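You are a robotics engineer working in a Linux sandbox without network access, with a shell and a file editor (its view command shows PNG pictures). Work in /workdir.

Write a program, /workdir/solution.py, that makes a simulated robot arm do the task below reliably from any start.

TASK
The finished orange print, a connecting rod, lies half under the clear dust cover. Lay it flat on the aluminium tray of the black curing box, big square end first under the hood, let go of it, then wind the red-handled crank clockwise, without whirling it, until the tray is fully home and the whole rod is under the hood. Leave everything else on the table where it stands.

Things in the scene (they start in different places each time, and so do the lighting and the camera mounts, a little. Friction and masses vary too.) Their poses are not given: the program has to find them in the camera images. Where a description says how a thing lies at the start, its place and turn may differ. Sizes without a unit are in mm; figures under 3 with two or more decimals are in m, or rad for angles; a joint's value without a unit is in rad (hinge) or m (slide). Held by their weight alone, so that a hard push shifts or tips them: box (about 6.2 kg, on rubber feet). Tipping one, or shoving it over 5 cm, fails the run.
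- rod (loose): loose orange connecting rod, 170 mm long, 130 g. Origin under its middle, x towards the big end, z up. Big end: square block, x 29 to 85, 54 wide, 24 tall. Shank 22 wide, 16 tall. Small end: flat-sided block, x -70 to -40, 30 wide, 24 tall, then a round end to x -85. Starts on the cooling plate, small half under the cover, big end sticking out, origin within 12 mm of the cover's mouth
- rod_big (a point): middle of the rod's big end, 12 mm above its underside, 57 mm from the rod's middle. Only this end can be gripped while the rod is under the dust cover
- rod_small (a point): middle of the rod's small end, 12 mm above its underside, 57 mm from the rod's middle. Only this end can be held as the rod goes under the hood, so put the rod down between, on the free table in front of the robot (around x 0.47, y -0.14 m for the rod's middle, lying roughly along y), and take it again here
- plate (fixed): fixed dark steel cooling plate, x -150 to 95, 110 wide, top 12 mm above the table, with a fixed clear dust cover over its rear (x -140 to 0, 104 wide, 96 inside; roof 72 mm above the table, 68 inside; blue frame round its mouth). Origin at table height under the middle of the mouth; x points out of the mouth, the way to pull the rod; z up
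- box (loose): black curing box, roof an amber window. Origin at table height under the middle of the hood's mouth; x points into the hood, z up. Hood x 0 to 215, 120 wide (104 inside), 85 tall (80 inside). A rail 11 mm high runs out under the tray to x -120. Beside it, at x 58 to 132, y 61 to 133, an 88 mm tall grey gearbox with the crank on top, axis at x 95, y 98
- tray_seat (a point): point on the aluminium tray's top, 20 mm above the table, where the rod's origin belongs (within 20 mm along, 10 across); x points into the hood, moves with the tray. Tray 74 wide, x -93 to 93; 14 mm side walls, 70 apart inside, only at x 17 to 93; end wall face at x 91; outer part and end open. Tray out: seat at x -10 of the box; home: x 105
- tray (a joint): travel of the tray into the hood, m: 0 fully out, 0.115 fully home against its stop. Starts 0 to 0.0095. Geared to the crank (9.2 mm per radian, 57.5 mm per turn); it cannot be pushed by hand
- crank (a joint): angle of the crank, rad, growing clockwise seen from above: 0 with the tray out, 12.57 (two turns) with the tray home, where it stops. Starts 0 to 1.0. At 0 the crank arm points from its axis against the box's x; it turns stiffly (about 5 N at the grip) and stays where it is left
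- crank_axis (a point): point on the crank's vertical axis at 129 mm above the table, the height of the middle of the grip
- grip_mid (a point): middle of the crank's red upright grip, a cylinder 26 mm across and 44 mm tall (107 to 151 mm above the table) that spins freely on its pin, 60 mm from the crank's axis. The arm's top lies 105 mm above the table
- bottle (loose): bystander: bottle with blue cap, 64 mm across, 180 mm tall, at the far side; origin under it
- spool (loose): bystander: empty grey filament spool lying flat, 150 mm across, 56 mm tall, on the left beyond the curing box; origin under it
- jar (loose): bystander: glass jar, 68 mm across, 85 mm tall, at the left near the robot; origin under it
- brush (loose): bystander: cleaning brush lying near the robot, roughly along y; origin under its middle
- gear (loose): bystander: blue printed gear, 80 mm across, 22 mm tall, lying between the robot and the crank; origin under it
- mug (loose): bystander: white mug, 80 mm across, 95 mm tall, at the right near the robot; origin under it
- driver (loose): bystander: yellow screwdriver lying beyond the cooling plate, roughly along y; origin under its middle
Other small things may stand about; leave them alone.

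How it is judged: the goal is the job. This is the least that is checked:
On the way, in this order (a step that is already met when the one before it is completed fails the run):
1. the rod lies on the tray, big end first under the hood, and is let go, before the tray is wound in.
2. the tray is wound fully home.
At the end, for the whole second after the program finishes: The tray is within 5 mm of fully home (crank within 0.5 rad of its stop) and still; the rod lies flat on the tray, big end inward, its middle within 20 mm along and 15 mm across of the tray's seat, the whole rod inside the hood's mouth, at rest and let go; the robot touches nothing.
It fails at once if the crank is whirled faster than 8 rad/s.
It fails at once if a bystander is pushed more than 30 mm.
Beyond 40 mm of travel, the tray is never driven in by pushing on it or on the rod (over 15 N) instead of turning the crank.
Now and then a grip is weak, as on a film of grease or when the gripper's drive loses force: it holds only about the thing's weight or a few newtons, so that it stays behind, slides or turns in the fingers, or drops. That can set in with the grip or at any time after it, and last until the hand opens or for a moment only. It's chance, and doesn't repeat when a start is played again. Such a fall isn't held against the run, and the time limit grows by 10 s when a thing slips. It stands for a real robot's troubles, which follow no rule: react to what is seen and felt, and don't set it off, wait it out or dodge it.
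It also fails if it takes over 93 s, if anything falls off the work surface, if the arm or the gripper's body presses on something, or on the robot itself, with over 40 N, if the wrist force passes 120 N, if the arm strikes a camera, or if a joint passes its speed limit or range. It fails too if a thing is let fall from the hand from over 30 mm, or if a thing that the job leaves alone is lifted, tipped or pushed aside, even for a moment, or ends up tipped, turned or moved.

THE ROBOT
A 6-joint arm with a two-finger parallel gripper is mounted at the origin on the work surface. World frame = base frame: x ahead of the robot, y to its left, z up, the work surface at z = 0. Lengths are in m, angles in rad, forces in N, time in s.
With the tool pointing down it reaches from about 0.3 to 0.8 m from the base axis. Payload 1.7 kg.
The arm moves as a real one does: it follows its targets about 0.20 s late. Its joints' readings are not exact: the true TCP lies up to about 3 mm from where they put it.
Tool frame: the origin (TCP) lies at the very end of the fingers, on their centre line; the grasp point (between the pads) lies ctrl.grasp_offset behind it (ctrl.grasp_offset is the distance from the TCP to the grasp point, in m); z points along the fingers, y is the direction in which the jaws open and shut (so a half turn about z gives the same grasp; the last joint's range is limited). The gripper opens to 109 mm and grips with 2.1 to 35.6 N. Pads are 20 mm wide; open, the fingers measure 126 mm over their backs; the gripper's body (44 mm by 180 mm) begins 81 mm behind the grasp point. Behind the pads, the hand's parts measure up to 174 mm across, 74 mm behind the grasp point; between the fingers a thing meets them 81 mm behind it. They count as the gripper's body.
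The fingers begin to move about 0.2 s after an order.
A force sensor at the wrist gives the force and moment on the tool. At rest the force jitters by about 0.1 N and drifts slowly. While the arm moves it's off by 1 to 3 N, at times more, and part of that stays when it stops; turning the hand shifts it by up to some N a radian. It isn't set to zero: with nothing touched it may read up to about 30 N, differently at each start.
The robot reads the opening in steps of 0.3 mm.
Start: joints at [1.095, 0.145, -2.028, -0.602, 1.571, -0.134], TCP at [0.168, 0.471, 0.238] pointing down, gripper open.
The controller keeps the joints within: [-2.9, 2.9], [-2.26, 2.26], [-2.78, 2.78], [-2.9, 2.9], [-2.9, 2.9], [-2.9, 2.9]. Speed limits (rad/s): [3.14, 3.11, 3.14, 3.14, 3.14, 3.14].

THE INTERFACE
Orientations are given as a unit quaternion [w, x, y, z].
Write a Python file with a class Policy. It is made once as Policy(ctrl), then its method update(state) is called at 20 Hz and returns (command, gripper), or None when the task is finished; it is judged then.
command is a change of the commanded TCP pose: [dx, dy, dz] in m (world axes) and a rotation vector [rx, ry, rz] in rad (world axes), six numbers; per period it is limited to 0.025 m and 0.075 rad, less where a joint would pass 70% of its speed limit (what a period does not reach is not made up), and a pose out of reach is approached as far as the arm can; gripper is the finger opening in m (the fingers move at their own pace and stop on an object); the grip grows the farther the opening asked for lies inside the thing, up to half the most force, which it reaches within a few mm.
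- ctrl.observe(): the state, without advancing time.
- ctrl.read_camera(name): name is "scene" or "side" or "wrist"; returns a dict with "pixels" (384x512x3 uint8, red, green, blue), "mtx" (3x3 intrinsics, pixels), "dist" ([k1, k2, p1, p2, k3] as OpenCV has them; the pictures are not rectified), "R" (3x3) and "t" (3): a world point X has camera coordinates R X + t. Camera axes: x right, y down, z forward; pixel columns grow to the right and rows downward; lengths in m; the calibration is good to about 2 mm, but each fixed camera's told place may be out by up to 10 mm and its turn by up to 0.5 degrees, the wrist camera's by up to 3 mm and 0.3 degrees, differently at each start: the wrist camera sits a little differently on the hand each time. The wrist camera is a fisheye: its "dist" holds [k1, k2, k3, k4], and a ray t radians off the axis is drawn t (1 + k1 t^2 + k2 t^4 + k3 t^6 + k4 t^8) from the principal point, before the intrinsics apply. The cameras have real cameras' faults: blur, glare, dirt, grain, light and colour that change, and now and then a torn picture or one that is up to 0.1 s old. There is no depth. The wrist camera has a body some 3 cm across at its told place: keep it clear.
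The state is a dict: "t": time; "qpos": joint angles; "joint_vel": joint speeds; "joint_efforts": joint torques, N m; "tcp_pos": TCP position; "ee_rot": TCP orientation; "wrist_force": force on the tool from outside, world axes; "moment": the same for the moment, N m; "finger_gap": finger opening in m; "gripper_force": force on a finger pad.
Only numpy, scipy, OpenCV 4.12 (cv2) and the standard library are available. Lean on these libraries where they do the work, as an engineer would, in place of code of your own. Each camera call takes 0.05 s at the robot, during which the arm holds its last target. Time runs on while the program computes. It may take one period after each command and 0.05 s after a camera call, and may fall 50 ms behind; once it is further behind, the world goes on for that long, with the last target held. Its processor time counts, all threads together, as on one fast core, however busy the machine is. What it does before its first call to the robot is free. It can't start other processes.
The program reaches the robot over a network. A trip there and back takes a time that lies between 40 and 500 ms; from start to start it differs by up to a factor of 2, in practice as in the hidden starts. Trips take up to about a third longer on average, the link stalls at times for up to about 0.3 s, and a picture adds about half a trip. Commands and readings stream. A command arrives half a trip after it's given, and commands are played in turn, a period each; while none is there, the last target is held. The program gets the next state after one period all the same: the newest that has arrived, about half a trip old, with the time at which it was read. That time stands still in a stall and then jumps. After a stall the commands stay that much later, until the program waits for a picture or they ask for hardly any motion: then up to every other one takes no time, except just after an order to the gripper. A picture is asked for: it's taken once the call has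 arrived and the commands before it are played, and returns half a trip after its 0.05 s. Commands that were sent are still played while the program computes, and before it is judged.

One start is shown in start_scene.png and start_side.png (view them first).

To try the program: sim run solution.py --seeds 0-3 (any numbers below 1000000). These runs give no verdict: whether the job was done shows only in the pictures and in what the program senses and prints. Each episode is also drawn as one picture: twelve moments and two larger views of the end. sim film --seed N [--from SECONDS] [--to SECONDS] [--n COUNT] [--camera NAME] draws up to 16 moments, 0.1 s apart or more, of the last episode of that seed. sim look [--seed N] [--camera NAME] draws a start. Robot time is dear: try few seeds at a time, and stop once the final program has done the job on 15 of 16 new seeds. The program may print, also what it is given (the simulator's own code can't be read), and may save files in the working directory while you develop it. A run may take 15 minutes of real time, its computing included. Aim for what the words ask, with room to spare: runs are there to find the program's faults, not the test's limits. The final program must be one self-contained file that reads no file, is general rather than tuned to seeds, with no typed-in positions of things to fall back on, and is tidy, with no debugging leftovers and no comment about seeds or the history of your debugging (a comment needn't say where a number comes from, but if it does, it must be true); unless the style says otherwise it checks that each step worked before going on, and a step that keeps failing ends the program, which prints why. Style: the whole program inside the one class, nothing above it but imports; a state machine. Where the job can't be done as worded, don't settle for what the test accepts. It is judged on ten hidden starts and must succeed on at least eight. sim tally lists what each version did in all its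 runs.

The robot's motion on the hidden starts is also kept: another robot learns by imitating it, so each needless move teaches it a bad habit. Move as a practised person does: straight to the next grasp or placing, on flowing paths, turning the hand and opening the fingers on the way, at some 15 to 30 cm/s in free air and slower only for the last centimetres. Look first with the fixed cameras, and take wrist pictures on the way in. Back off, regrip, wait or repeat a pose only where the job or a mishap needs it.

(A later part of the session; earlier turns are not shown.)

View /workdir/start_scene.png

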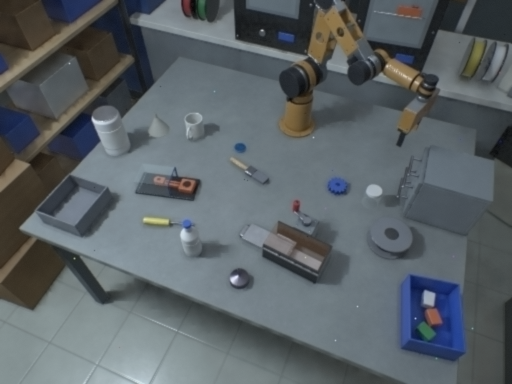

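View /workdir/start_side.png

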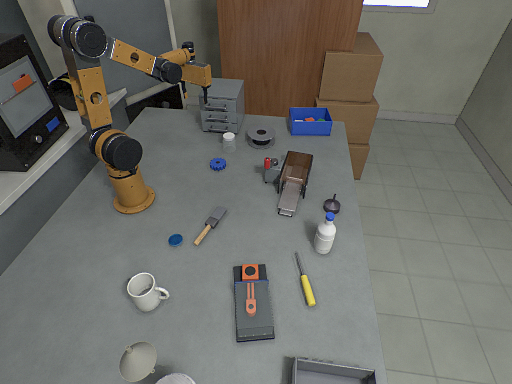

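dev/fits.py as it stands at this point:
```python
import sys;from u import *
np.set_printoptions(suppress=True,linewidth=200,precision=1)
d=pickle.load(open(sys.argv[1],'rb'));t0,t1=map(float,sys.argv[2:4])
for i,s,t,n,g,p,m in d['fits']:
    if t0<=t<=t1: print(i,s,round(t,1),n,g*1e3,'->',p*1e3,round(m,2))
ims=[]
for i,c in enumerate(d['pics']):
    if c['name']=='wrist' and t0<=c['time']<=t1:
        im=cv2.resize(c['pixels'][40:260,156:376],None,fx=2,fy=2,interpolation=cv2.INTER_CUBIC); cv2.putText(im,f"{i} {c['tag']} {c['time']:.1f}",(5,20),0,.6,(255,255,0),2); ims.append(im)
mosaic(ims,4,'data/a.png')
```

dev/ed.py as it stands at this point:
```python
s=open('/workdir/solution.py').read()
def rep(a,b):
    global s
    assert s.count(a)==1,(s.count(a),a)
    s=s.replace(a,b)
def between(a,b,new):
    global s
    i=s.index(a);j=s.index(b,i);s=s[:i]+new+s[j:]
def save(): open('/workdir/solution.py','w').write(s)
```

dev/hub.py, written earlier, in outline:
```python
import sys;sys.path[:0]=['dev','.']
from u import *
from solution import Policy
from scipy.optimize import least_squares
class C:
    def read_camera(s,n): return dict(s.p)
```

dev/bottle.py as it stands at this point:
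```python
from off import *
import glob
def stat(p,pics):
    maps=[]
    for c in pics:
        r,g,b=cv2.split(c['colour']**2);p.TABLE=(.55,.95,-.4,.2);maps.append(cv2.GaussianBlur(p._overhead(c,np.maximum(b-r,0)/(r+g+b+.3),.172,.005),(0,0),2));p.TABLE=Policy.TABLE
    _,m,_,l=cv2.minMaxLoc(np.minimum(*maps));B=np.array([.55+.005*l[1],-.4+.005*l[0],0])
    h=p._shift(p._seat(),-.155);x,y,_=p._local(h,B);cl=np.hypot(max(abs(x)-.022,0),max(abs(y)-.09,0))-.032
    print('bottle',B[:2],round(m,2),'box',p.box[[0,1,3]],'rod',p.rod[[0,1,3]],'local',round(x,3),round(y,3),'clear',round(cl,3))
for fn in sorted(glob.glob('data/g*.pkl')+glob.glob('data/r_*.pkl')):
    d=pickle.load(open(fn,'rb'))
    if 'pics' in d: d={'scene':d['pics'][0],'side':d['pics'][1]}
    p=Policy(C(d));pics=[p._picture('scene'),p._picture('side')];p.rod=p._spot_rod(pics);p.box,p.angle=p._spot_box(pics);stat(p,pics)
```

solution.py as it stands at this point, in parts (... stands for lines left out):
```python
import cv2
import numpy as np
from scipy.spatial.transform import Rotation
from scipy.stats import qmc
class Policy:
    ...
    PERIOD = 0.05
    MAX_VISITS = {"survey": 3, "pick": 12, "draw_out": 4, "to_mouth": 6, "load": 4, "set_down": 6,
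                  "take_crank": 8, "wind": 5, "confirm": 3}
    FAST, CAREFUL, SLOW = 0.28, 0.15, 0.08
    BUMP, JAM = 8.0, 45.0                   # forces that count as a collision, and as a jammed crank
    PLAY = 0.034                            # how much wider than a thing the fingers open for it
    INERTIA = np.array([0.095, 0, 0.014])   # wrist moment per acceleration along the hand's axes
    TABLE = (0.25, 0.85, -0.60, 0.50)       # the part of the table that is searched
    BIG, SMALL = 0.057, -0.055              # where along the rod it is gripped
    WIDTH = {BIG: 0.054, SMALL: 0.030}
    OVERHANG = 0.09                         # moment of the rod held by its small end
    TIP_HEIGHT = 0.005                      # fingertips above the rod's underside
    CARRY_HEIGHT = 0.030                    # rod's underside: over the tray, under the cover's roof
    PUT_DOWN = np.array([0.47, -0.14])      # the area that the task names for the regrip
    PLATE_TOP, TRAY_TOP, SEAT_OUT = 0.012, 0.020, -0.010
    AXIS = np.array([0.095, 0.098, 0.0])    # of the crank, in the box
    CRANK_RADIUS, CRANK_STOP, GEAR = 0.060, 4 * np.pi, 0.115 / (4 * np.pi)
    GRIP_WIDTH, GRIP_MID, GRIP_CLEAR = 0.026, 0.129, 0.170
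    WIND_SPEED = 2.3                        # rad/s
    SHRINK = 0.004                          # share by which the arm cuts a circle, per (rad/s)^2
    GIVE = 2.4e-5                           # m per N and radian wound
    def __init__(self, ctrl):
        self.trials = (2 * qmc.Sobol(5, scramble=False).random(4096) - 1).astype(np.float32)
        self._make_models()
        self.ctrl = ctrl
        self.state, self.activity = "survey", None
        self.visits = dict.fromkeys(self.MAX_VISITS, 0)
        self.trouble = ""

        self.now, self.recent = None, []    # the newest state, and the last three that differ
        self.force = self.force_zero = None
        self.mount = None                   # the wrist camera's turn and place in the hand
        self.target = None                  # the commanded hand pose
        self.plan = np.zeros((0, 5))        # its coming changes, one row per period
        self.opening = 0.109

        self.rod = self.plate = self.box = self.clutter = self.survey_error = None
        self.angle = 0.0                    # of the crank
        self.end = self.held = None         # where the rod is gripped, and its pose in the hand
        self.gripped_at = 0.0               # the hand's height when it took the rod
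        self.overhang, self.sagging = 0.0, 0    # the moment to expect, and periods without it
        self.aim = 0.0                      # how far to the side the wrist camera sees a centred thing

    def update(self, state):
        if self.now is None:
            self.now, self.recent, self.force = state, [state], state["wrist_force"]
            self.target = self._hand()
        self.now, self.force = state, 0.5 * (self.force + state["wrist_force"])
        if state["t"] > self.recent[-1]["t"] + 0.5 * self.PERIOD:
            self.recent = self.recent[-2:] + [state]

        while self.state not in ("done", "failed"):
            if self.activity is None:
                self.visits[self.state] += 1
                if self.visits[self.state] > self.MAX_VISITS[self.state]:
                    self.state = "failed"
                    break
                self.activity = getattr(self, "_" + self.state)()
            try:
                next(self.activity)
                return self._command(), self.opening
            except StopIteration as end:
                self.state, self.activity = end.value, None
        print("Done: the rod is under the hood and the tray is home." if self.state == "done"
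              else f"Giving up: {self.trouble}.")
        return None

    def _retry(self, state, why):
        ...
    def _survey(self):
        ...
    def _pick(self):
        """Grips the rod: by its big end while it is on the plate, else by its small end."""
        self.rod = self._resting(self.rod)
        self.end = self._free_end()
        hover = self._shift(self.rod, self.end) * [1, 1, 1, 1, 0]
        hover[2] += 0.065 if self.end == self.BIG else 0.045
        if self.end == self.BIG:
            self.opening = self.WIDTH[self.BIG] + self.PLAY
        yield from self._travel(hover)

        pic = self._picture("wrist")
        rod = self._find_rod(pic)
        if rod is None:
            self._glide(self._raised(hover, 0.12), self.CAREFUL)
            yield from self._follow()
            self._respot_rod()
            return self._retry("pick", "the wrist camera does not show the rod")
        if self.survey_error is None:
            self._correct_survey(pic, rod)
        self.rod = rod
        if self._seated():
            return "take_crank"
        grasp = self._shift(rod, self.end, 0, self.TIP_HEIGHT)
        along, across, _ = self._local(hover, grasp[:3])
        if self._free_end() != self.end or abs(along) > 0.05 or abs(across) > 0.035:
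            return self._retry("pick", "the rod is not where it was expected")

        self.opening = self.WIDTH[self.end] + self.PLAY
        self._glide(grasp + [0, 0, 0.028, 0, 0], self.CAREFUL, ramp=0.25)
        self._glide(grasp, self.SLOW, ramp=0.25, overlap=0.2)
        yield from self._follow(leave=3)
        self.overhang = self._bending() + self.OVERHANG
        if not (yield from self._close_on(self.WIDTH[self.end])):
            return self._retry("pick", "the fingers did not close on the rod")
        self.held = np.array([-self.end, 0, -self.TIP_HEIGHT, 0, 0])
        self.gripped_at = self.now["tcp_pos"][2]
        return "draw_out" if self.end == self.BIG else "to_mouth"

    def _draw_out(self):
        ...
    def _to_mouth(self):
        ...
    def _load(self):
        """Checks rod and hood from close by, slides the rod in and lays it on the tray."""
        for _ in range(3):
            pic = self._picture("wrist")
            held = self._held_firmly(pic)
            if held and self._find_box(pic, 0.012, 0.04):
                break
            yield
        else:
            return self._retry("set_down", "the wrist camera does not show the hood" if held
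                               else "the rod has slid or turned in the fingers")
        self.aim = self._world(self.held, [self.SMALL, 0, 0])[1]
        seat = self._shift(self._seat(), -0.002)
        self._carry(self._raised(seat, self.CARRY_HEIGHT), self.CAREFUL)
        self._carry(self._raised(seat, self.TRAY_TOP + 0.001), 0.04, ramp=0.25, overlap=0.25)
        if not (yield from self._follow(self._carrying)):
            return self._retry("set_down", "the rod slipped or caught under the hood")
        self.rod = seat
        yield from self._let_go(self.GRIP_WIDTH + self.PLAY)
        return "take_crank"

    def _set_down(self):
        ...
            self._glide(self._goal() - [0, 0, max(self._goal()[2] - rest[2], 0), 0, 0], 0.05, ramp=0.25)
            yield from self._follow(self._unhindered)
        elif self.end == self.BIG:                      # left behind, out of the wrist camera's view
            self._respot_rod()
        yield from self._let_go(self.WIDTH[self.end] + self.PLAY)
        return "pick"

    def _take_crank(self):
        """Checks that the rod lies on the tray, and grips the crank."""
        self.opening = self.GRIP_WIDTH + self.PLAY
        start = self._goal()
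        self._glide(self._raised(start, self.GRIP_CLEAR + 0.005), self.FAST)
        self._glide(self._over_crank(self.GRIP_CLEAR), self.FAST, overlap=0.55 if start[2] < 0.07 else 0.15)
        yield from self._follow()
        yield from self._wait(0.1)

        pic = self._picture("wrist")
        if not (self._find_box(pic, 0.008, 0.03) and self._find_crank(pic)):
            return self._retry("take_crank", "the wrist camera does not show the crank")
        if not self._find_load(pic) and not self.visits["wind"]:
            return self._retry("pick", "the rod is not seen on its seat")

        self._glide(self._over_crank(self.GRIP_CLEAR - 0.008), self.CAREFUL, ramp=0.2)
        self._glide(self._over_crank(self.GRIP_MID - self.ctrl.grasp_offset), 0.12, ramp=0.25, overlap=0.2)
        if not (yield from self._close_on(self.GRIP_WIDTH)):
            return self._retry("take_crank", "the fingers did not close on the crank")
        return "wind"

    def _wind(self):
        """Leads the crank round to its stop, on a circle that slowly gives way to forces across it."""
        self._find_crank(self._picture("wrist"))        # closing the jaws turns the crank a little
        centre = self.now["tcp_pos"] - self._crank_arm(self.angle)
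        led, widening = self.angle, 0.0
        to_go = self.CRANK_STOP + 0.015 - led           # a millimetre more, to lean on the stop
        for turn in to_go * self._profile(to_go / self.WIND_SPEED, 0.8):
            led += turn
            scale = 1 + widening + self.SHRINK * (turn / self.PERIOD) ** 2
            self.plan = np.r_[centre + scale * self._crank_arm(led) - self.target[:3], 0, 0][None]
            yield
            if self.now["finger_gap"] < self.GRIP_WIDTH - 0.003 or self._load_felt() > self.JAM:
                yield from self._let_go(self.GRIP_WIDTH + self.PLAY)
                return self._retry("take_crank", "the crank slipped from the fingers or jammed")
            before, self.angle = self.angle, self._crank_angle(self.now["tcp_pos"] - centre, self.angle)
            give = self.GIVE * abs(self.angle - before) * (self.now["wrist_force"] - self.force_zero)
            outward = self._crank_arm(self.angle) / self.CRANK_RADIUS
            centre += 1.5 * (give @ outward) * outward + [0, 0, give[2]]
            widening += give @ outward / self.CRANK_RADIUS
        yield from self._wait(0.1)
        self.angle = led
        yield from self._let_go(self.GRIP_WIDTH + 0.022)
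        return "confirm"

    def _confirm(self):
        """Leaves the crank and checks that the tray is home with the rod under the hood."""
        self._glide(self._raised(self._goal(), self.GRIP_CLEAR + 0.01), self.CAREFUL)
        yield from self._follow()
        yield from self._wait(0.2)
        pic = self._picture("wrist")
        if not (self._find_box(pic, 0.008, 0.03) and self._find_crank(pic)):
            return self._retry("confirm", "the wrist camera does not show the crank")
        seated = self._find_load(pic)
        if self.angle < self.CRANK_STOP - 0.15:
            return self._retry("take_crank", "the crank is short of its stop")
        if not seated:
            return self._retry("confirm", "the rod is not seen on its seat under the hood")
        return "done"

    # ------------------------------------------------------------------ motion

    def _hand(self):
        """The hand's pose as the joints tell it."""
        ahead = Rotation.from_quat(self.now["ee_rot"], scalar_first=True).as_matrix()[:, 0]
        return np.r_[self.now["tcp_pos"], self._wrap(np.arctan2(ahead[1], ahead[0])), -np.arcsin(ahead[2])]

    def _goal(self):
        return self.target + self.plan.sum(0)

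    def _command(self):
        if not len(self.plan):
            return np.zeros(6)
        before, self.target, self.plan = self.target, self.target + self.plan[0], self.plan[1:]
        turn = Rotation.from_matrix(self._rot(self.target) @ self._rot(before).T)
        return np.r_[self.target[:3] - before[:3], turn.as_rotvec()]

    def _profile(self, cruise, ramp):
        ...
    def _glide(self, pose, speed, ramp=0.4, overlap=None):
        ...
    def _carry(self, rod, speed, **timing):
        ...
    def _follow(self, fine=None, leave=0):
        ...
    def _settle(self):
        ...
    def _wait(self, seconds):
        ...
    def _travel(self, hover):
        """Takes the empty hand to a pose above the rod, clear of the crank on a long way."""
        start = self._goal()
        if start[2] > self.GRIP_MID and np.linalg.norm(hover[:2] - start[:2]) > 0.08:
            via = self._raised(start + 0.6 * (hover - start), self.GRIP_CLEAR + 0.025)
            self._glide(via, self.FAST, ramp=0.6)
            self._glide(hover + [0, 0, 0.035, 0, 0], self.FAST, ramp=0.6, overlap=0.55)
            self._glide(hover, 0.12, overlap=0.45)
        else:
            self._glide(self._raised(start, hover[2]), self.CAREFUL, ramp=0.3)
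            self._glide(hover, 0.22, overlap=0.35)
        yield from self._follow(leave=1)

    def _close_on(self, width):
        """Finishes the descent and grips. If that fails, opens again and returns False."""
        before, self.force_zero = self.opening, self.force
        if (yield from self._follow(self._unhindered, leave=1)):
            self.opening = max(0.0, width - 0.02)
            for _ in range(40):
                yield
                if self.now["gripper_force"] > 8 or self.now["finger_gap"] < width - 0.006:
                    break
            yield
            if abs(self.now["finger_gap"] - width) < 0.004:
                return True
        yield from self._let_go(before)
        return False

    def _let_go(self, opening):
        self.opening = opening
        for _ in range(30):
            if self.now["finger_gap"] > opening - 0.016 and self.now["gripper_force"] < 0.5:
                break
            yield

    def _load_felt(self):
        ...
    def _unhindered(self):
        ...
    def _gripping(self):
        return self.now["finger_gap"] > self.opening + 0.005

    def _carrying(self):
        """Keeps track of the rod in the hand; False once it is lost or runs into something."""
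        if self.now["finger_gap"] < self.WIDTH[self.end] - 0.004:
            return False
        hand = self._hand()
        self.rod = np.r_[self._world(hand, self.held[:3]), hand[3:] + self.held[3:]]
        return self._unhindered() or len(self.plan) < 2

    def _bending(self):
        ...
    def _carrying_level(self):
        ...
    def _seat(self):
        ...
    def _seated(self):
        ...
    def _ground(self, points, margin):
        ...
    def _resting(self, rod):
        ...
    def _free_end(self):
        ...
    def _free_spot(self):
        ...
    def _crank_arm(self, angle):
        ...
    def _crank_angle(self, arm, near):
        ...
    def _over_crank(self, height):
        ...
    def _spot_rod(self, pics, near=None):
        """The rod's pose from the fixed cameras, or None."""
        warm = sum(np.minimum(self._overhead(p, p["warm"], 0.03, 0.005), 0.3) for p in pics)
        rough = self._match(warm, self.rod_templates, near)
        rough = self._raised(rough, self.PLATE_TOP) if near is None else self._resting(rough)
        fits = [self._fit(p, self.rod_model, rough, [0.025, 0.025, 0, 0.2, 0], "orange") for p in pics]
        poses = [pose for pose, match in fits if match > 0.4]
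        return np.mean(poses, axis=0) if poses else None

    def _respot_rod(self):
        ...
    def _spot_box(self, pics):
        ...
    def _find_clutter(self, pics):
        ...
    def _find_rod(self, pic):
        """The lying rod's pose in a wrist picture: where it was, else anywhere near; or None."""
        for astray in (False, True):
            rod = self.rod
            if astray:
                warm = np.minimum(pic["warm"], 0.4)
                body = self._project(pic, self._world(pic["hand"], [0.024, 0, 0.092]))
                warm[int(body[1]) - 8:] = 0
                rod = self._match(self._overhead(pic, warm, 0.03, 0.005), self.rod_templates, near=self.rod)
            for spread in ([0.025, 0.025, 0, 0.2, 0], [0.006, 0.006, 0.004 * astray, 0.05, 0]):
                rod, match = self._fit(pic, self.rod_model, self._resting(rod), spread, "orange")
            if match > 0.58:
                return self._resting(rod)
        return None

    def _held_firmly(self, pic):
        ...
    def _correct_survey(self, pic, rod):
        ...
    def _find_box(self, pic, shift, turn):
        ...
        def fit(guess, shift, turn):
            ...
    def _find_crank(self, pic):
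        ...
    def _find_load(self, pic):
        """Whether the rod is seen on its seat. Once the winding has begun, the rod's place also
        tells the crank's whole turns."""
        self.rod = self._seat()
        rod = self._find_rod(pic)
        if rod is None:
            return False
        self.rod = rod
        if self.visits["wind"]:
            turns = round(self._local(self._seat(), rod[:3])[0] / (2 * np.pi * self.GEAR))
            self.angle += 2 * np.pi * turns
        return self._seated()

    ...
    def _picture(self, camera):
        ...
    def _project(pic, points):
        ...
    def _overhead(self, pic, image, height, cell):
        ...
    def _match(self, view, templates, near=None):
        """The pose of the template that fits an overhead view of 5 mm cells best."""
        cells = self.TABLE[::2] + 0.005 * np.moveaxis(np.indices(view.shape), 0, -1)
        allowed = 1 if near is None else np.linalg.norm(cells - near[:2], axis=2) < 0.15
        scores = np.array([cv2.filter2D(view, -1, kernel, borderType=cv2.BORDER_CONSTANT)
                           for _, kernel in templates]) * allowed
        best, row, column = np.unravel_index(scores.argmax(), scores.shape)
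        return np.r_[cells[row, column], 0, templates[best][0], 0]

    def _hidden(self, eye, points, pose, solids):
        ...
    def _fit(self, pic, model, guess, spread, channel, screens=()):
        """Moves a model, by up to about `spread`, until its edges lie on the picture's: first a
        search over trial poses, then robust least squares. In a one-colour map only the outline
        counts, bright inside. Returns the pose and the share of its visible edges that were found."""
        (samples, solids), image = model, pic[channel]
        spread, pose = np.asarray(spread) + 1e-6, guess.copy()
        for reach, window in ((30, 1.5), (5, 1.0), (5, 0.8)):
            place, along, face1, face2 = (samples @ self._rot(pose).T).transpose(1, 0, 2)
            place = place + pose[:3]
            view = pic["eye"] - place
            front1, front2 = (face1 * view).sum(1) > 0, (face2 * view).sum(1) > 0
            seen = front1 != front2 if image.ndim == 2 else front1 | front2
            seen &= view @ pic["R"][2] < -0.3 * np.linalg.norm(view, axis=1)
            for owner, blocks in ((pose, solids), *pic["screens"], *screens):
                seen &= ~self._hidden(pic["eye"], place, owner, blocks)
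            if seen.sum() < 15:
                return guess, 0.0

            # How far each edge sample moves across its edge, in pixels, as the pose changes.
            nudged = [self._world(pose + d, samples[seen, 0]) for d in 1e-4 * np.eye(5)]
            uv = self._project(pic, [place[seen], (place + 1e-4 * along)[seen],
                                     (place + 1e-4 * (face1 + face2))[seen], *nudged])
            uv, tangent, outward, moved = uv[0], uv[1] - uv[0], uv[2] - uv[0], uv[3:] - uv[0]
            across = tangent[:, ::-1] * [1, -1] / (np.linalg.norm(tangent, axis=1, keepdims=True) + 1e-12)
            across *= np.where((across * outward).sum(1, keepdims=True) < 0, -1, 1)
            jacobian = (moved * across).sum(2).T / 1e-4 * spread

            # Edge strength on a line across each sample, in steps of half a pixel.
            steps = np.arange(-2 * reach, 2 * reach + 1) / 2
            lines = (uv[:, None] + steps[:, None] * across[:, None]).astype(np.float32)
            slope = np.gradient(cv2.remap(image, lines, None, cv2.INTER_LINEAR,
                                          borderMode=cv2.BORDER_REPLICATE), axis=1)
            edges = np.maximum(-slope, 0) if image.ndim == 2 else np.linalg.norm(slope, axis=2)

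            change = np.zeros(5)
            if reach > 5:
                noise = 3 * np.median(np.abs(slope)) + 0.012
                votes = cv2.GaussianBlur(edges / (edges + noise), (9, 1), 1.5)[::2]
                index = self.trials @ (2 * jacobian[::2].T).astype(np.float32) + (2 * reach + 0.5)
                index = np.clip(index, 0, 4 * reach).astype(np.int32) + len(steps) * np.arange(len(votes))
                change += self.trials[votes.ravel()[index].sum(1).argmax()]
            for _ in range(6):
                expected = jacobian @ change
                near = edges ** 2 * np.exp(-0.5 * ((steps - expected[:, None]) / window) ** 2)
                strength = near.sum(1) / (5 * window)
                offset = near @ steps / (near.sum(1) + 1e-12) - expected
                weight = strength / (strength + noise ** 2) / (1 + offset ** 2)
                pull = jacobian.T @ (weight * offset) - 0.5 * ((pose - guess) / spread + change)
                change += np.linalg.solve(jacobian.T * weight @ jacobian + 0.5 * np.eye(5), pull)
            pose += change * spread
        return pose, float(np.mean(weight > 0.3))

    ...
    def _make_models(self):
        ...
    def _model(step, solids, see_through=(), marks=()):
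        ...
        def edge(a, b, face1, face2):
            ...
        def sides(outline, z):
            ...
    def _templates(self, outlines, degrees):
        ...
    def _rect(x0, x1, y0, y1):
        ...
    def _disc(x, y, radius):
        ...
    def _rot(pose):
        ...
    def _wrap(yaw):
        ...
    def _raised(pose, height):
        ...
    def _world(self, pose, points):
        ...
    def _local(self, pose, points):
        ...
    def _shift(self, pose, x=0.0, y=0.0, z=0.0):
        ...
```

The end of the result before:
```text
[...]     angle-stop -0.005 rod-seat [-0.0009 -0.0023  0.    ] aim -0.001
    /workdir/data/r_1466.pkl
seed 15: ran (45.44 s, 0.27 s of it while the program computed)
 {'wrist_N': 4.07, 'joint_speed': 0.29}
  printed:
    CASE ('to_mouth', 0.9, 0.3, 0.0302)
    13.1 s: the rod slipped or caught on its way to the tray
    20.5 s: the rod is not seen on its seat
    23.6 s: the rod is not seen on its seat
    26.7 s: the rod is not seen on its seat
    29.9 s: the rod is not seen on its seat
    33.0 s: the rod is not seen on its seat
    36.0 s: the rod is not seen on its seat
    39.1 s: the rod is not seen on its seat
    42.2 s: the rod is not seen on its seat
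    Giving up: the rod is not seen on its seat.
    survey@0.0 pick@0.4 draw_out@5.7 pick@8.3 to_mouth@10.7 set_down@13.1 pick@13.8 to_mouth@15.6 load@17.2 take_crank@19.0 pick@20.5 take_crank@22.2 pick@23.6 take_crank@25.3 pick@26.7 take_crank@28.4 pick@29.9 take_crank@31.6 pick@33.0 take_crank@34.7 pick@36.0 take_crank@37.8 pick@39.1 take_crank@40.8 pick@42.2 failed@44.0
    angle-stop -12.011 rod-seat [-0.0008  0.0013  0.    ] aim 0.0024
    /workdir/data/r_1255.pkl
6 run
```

```bash
cd /workdir; python3 dev/fits.py data/r_1233.pkl 15 22; cp data/a.png data/a1.png; python3 dev/fits.py data/r_1255.pkl 17 23; python3 -c "
import cv2,numpy as np
cv2.imwrite('data/a.png',np.vstack([cv2.imread('data/a1.png'),cv2.imread('data/a.png')]))"; sim film --seed 11 --from 7 --to 22 --n 16 --camera wrist;  sim film --seed 11 --from 7 --to 35.5 --n 16 --camera side
```

View /workdir/data/a.png

```text
6 take_crank 15.9 box [ 624.   125.4    0.  1446.4    0. ] -> [ 625.3  124.2    0.  1458.    -0. ] 0.84
6 take_crank 15.9 grip_model [525.6 171.    0.    0.    0. ] -> [525.3 169.3  -0.   -0.    0. ] 1.0
6 take_crank 15.9 pin_model [525.3 169.3  -0.   -0.    0. ] -> [525.7 171.1  -0.   -0.    0. ] 1.0
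6 take_crank 15.9 hub_model [538.6 229.6   0.    0.    0. ] -> [537.9 230.2  -0.    0.   -0. ] 1.0
6 take_crank 15.9 rod_model [ 623.5  115.6   20.  1458.     0. ] -> [ 626.4  113.9   20.  1449.3    0. ] 0.96
6 take_crank 15.9 rod_model [ 626.4  113.9   20.  1449.3    0. ] -> [ 626.4  113.9   20.  1449.5    0. ] 0.97
7 wind 17.3 grip_model [524.9 171.6   0.    0.    0. ] -> [525.1 168.8   0.   -0.   -0. ] 1.0
7 wind 17.3 pin_model [525.1 168.8   0.   -0.   -0. ] -> [525.3 169.8  -0.   -0.   -0. ] 1.0
7 wind 17.3 hub_model [537.9 230.2   0.    0.    0. ] -> [537.9 229.9  -0.    0.   -0. ] 1.0
8 take_crank 21.3 box [ 624.6  124.5    0.  1458.     0. ] -> [ 625.7  123.6    0.  1452.6   -0. ] 0.89
8 take_crank 21.3 grip_model [479.8 224.7   0.    0.    0. ] -> [479.8 224.7   0.    0.    0. ] 0.0
8 take_crank 21.3 pin_model [479.8 224.7   0.    0.    0. ] -> [479.8 224.7   0.    0.    0. ] 0.0
8 take_crank 21.3 hub_model [539.6 229.4   0.    0.    0. ] -> [537.7 229.3  -0.    0.   -0. ] 0.92
7 load 17.2 rod_model [ 642.7   53.1   30.9 1359.4   -1.5] -> [ 641.5   53.5   31.6 1339.2   24.3] 0.92
7 load 17.2 box [ 666.6  157.4    0.  1355.8    0. ] -> [ 667.4  157.6    0.  1340.    -0. ] 0.75
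8 take_crank 20.5 box [ 667.4  157.6    0.  1340.     0. ] -> [ 669.6  156.2    0.  1348.5   -0. ] 0.8
8 take_crank 20.5 grip_model [551.8 228.8   0.    0.    0. ] -> [550.1 225.7  -0.    0.   -0. ] 1.0
8 take_crank 20.5 pin_model [550.1 225.7  -0.    0.   -0. ] -> [551.1 226.9  -0.    0.   -0. ] 1.0
8 take_crank 20.5 hub_model [595.  270.5   0.    0.    0. ] -> [593.3 270.4   0.   -0.   -0. ] 0.88
8 take_crank 20.5 rod_model [ 666.8  151.3   20.  1348.5    0. ] -> [ 666.4  148.6   20.  1308.1    0. ] 0.53
8 take_crank 20.5 rod_model [ 666.4  148.6   20.  1308.1    0. ] -> [ 666.3  148.7   20.  1305.9    0. ] 0.53
8 take_crank 20.5 rod_model [ 740.   280.    12.3 1151.9  150. ] -> [ 745.7  284.    12.3 1027.5  150. ] 0.19
8 take_crank 20.5 rod_model [ 745.7  284.    11.5 1027.5  140. ] -> [ 741.9  285.6   17.7 1022.5  140. ] 0.23
9 pick 22.2 rod_model [ 666.8  151.3   20.  1348.5    0. ] -> [ 665.3  150.8   20.  1333.6    0. ] 0.88
9 pick 22.2 rod_model [ 665.3  150.8   20.  1333.6    0. ] -> [ 665.3  150.8   20.  1333.6    0. ] 0.88
picture: /workdir/pics/part_1_11.png
picture: /workdir/pics/part_2_11.png
```

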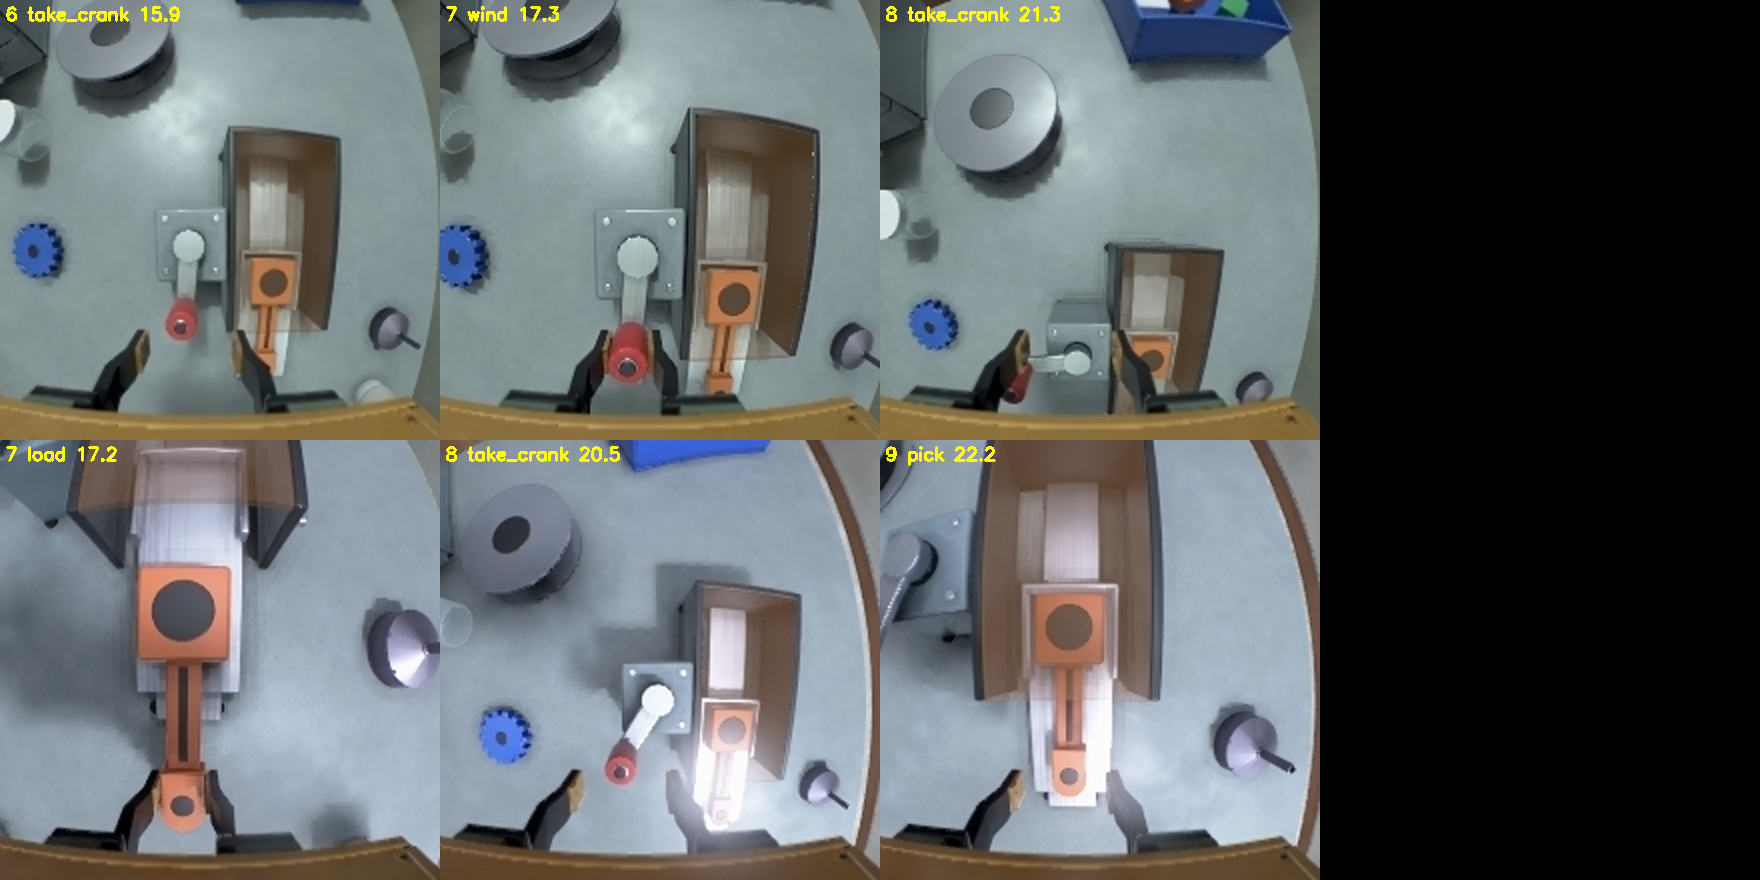

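View /workdir/pics/part_1_11.png

View /workdir/pics/part_2_11.png

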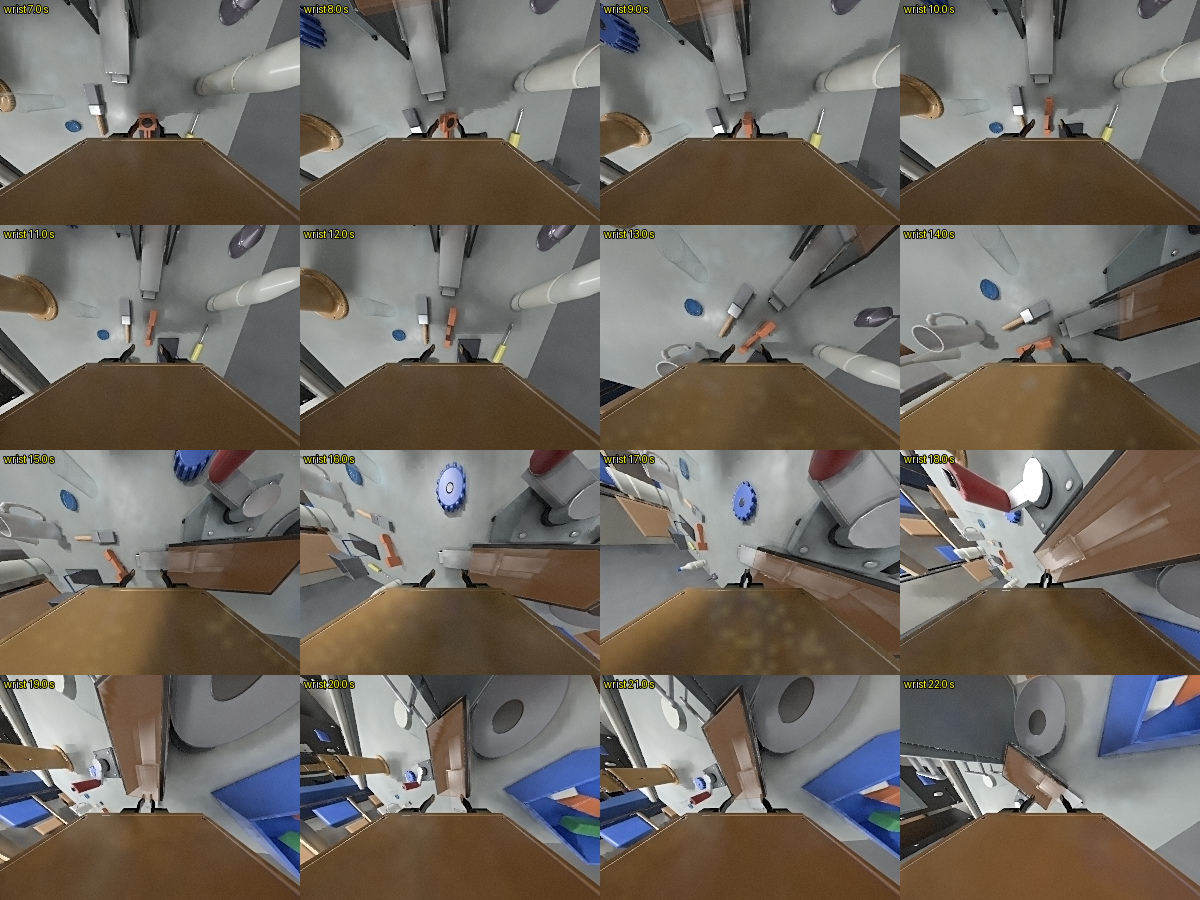

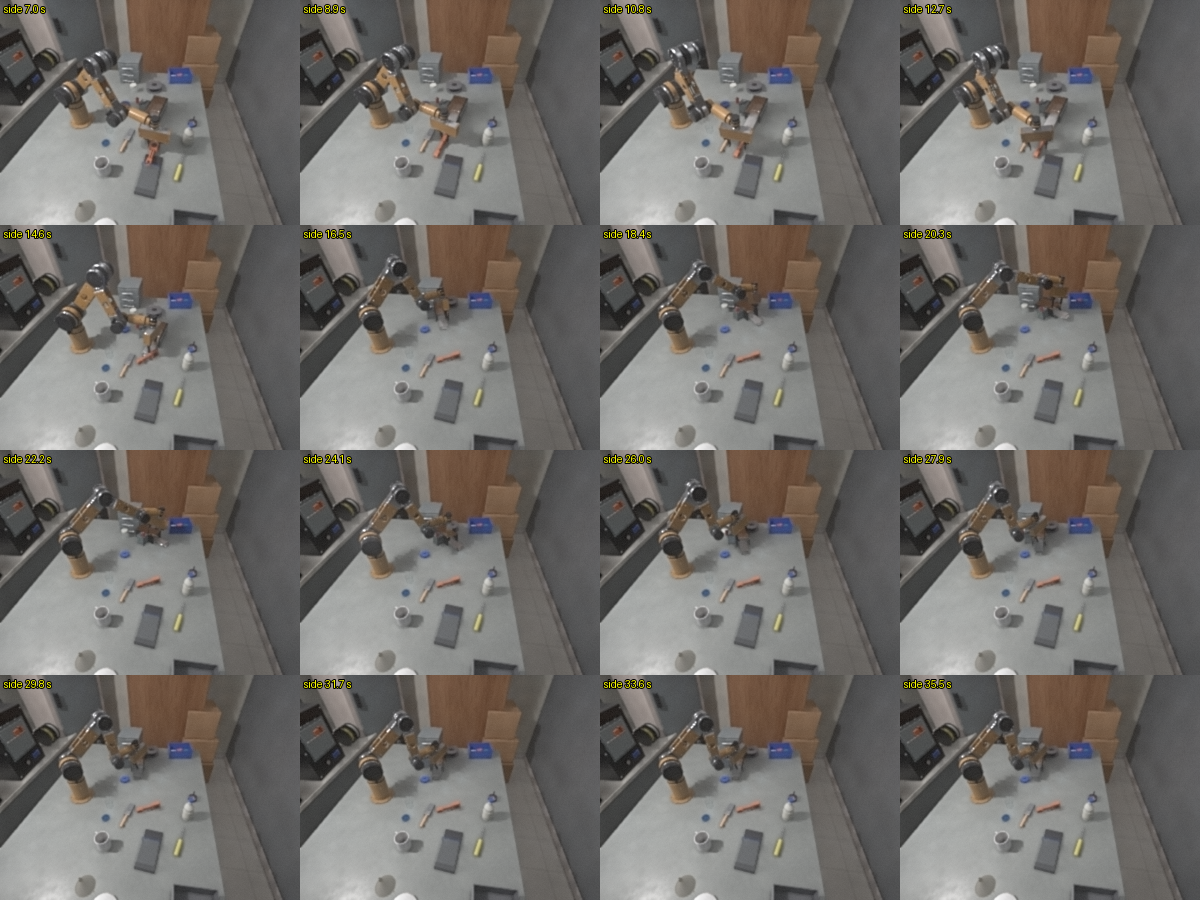

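```bash
cd /workdir/dev; python3 - <<'E'
from ed import *
# shallow grip, loss detection
between("    def _close_on","    def _let_go",'''    def _close_on(self, width):
        """Finishes the descent and grips. If that fails, opens again and returns False."""
        before, self.force_zero = self.opening, self.force
        if (yield from self._follow(self._unhindered, leave=1)):
            self.opening = width - 0.02
            for _ in range(40):
                yield
                if self.now["gripper_force"] > 8 or self.now["finger_gap"] < width - 0.006:
                    break
            self.opening = width - self.SQUEEZE
            yield
            if self._gripping() and self.now["finger_gap"] < width + 0.004:
                return True
        yield from self._let_go(before)
        return False

''')
rep("""        return self.now["finger_gap"] > self.opening + 0.005
""","""        return self.now["finger_gap"] > self.opening + 0.002 and self.slack < 3
""")
rep("""        if self.now["finger_gap"] < self.WIDTH[self.end] - 0.004:
            return False""","""        if not self._gripping():
            return False""")
rep("""if self.now["finger_gap"] < self.GRIP_WIDTH - 0.003 or self._load_felt()""","""if not self._gripping() or self._load_felt()""")
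rep("    INERTIA =","    SQUEEZE = 0.005                         # full force, yet too little travel to flip a dropped thing\n    INERTIA =")
rep("""            self.recent = self.recent[-2:] + [state]
""","""            self.recent = self.recent[-2:] + [state]
            self.slack = self.slack + 1 if state["gripper_force"] < 0.3 else 0
""")
rep("""        self.opening = 0.109
""","""        self.opening = 0.109
        self.slack = 0                      # periods since the pads last felt anything
""")
# guarded travel
rep("        yield from self._travel(hover)\n","""        if not (yield from self._travel(hover)):
            return self._retry("pick", "the hand met something on its way to the rod")
""")
rep("        yield from self._follow(leave=1)\n\n    def _close_on","        return (yield from self._follow(self._unhindered, leave=1))\n\n    def _close_on")
rep("""        if rod is None:
            self._glide(self._raised(hover, 0.12), self.CAREFUL)""","""        if rod is None:
            self.misses += 1
            if self.misses > 3:
                return self._retry("failed", "the rod is not seen lying flat anywhere near")
            self._glide(self._raised(hover, 0.12), self.CAREFUL)""")
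rep("""        self.angle = 0.0                    # of the crank
""","""        self.misses = 0                     # looks that did not show the rod
        self.angle = 0.0                    # of the crank
""")
# seat check at release
rep("""        self.rod = seat
        yield from self._let_go(self.GRIP_WIDTH + self.PLAY)
        return "take_crank"
""","""        self.opening = self.GRIP_WIDTH + self.PLAY
        yield from self._wait(0.25)
        seated = self._find_load(self._picture("wrist"))
        yield from self._let_go(self.opening)
        return "take_crank" if seated else self._retry("pick", "the rod is not seen on its seat")
""")
between("    def _take_crank","        self._glide(self._over_crank(self.GRIP_CLEAR - 0.008)",'''    def _take_crank(self):
        """Goes over to the crank and grips it."""
        self.opening = self.GRIP_WIDTH + self.PLAY
        start = self._goal()
        self._glide(self._raised(start, self.GRIP_CLEAR + 0.005), self.FAST)
        self._glide(self._over_crank(self.GRIP_CLEAR), self.FAST, overlap=0.55 if start[2] < 0.07 else 0.15)
        if not (yield from self._follow(self._unhindered)):
            return self._retry("take_crank", "the hand met something on its way to the crank")
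        if not (yield from self._look_at_crank()):
            return self._retry("take_crank", "the wrist camera does not show the crank")

''')
between("    def _confirm","    # ------------------------------------------------------------------ motion",'''    def _confirm(self):
        """Leaves the crank and checks that the tray is home with the rod under the hood."""
        self._glide(self._raised(self._goal(), self.GRIP_CLEAR + 0.01), self.CAREFUL)
        yield from self._follow()
        if not (yield from self._look_at_crank()):
            return self._retry("confirm", "the wrist camera does not show the crank")
        if self.angle < self.CRANK_STOP - 0.15:
            return self._retry("take_crank", "the crank is short of its stop")
        if not self.rod_in_place:
            return self._retry("confirm", "the rod is not seen on its seat under the hood")
        return "done"

    def _look_at_crank(self):
        """Finds box and crank from above: from here, or else from where no finger is in the way."""
        for step_back in (False, True):
            if step_back:
                self._glide(self._shift(self.box, 0.0, self.AXIS[1], self.GRIP_CLEAR + 0.02), self.FAST)
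                yield from self._follow()
            yield from self._wait(0.1)
            pic = self._picture("wrist")
            if self._find_box(pic, 0.008, 0.03) and self._find_crank(pic):
                if self.visits["wind"]:
                    self.rod_in_place = self._find_load(pic)
                return True
        return False

''')
rep("""        self.angle = 0.0                    # of the crank
""","""        self.angle = 0.0                    # of the crank
        self.rod_in_place = False           # seen on its seat since the winding began
""")
# plausibility of detections
rep("""        allowed = 1 if near is None else np.linalg.norm(cells - near[:2], axis=2) < 0.15
""","""        allowed = True
        if near is not None:
            allowed = np.linalg.norm(cells - near[:2], axis=2) < 0.15
            templates = [(yaw, kernel) for yaw, kernel in templates if abs(yaw - near[3]) < 0.7]
""")
rep('''fits an overhead view of 5 mm cells best."""''','''fits an overhead view of 5 mm cells best; if a pose is
        given, among the poses near it."""''')
rep("poses = [pose for pose, match in fits if match > 0.4]","poses = [pose for pose, match in fits if match > 0.6]")
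rep("if match > 0.58:\n                return self._resting(rod)","if match > (0.72 if astray else 0.58):\n                return self._resting(rod)")
rep("""        return pose, float(np.mean(weight > 0.3))
""","""        found = weight > 0.3
        if image.ndim == 2:                             # what glare has bleached is not missing
            inside = cv2.remap(pic["pixels"], lines[:, [2 * reach - 4]], None, cv2.INTER_LINEAR)
            bleached = ~found & (inside[:, 0].min(1) > 190)
            return pose, found.sum() / max(len(found) - bleached.sum(), 0.65 * len(found))
        return pose, found.mean()
""")
save()
E
cd ..; cat > dev/fp.py <<'E'
from hub import *
import glob
rng=np.random.default_rng(0);T=[];F=[];TS=[];FS=[]
for fn in sorted(glob.glob('data/r_*.pkl')):
    d=pickle.load(open(fn,'rb'));p.plate=d['plate'];p.box=d['box'];p.angle=0
    for i,q in enumerate(d['pics']):
        R=[f for f in d['fits'] if f[0]==i and f[3]=='rod_model']
        if not R or q['tag'] in('load','to_mouth'): continue
        pic=load(d,i);true=R[-1][5];w=q['name']=='wrist'
        if R[-1][6]>.5:
            m=p._fit(pic,p.rod_model,true,[.006,.006,0,.05,0],'orange')[1];(T if w else TS).append((round(m,2),fn[7:11],i,q['tag']))
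        for k in range(4):
            g=true+np.r_[rng.uniform(-.12,.12,2),0,rng.uniform(-.6,.6),0]
            for sp in ([.025,.025,0,.2,0],[.006,.006,.004,.05,0]): g,m=p._fit(pic,p.rod_model,g,sp,'orange')
            if np.linalg.norm(g[:2]-true[:2])>.012: (F if w else FS).append((round(m,2),fn[7:11],i,q['tag'],round(float(np.linalg.norm(g[:2]-true[:2])),3)))
for n,L,r in(('true',T,0),('false',F,1),('true fixed',TS,0),('false fixed',FS,1)): print(n,len(L),[(float(x[0]),)+x[1:] for x in sorted(L,reverse=bool(r))[:8]])
E
python3 dev/fp.py
```

```text
true 74 [(0.65, '1255', 18, 'take_crank'), (0.65, '1255', 20, 'take_crank'), (0.67, '1356', 8, 'confirm'), (0.82, '1148', 8, 'confirm'), (0.83, '1314', 12, 'confirm'), (0.84, '1405', 11, 'confirm'), (0.84, '1466', 8, 'confirm'), (0.85, '1540', 9, 'confirm')]
false 301 [(0.84, '1255', 8, 'take_crank', 0.159), (0.76, '1255', 20, 'take_crank', 0.105), (0.63, '1356', 4, 'pick', 0.143), (0.6, '1255', 15, 'pick', 0.121), (0.55, '1356', 4, 'pick', 0.073), (0.55, '1356', 4, 'pick', 0.03), (0.53, '1405', 9, 'take_crank', 0.103), (0.52, '1255', 18, 'take_crank', 0.107)]
true fixed 16 [(0.87, '1148', 1, 'survey'), (0.88, '1519', 1, 'survey'), (0.89, '1177', 1, 'survey'), (0.89, '1233', 1, 'survey'), (0.89, '1712', 1, 'survey'), (0.9, '1255', 1, 'survey'), (0.9, '1314', 5, 'pick'), (0.9, '1414', 1, 'survey')]
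false fixed 56 [(0.55, '1233', 1, 'survey', 0.021), (0.55, '1233', 1, 'survey', 0.02), (0.48, '1177', 1, 'survey', 0.031), (0.47, '1540', 1, 'survey', 0.035), (0.44, '1314', 5, 'pick', 0.033), (0.41, '1233', 1, 'survey', 0.032), (0.39, '1593', 1, 'survey', 0.079), (0.38, '1405', 1, 'survey', 0.086)]
```

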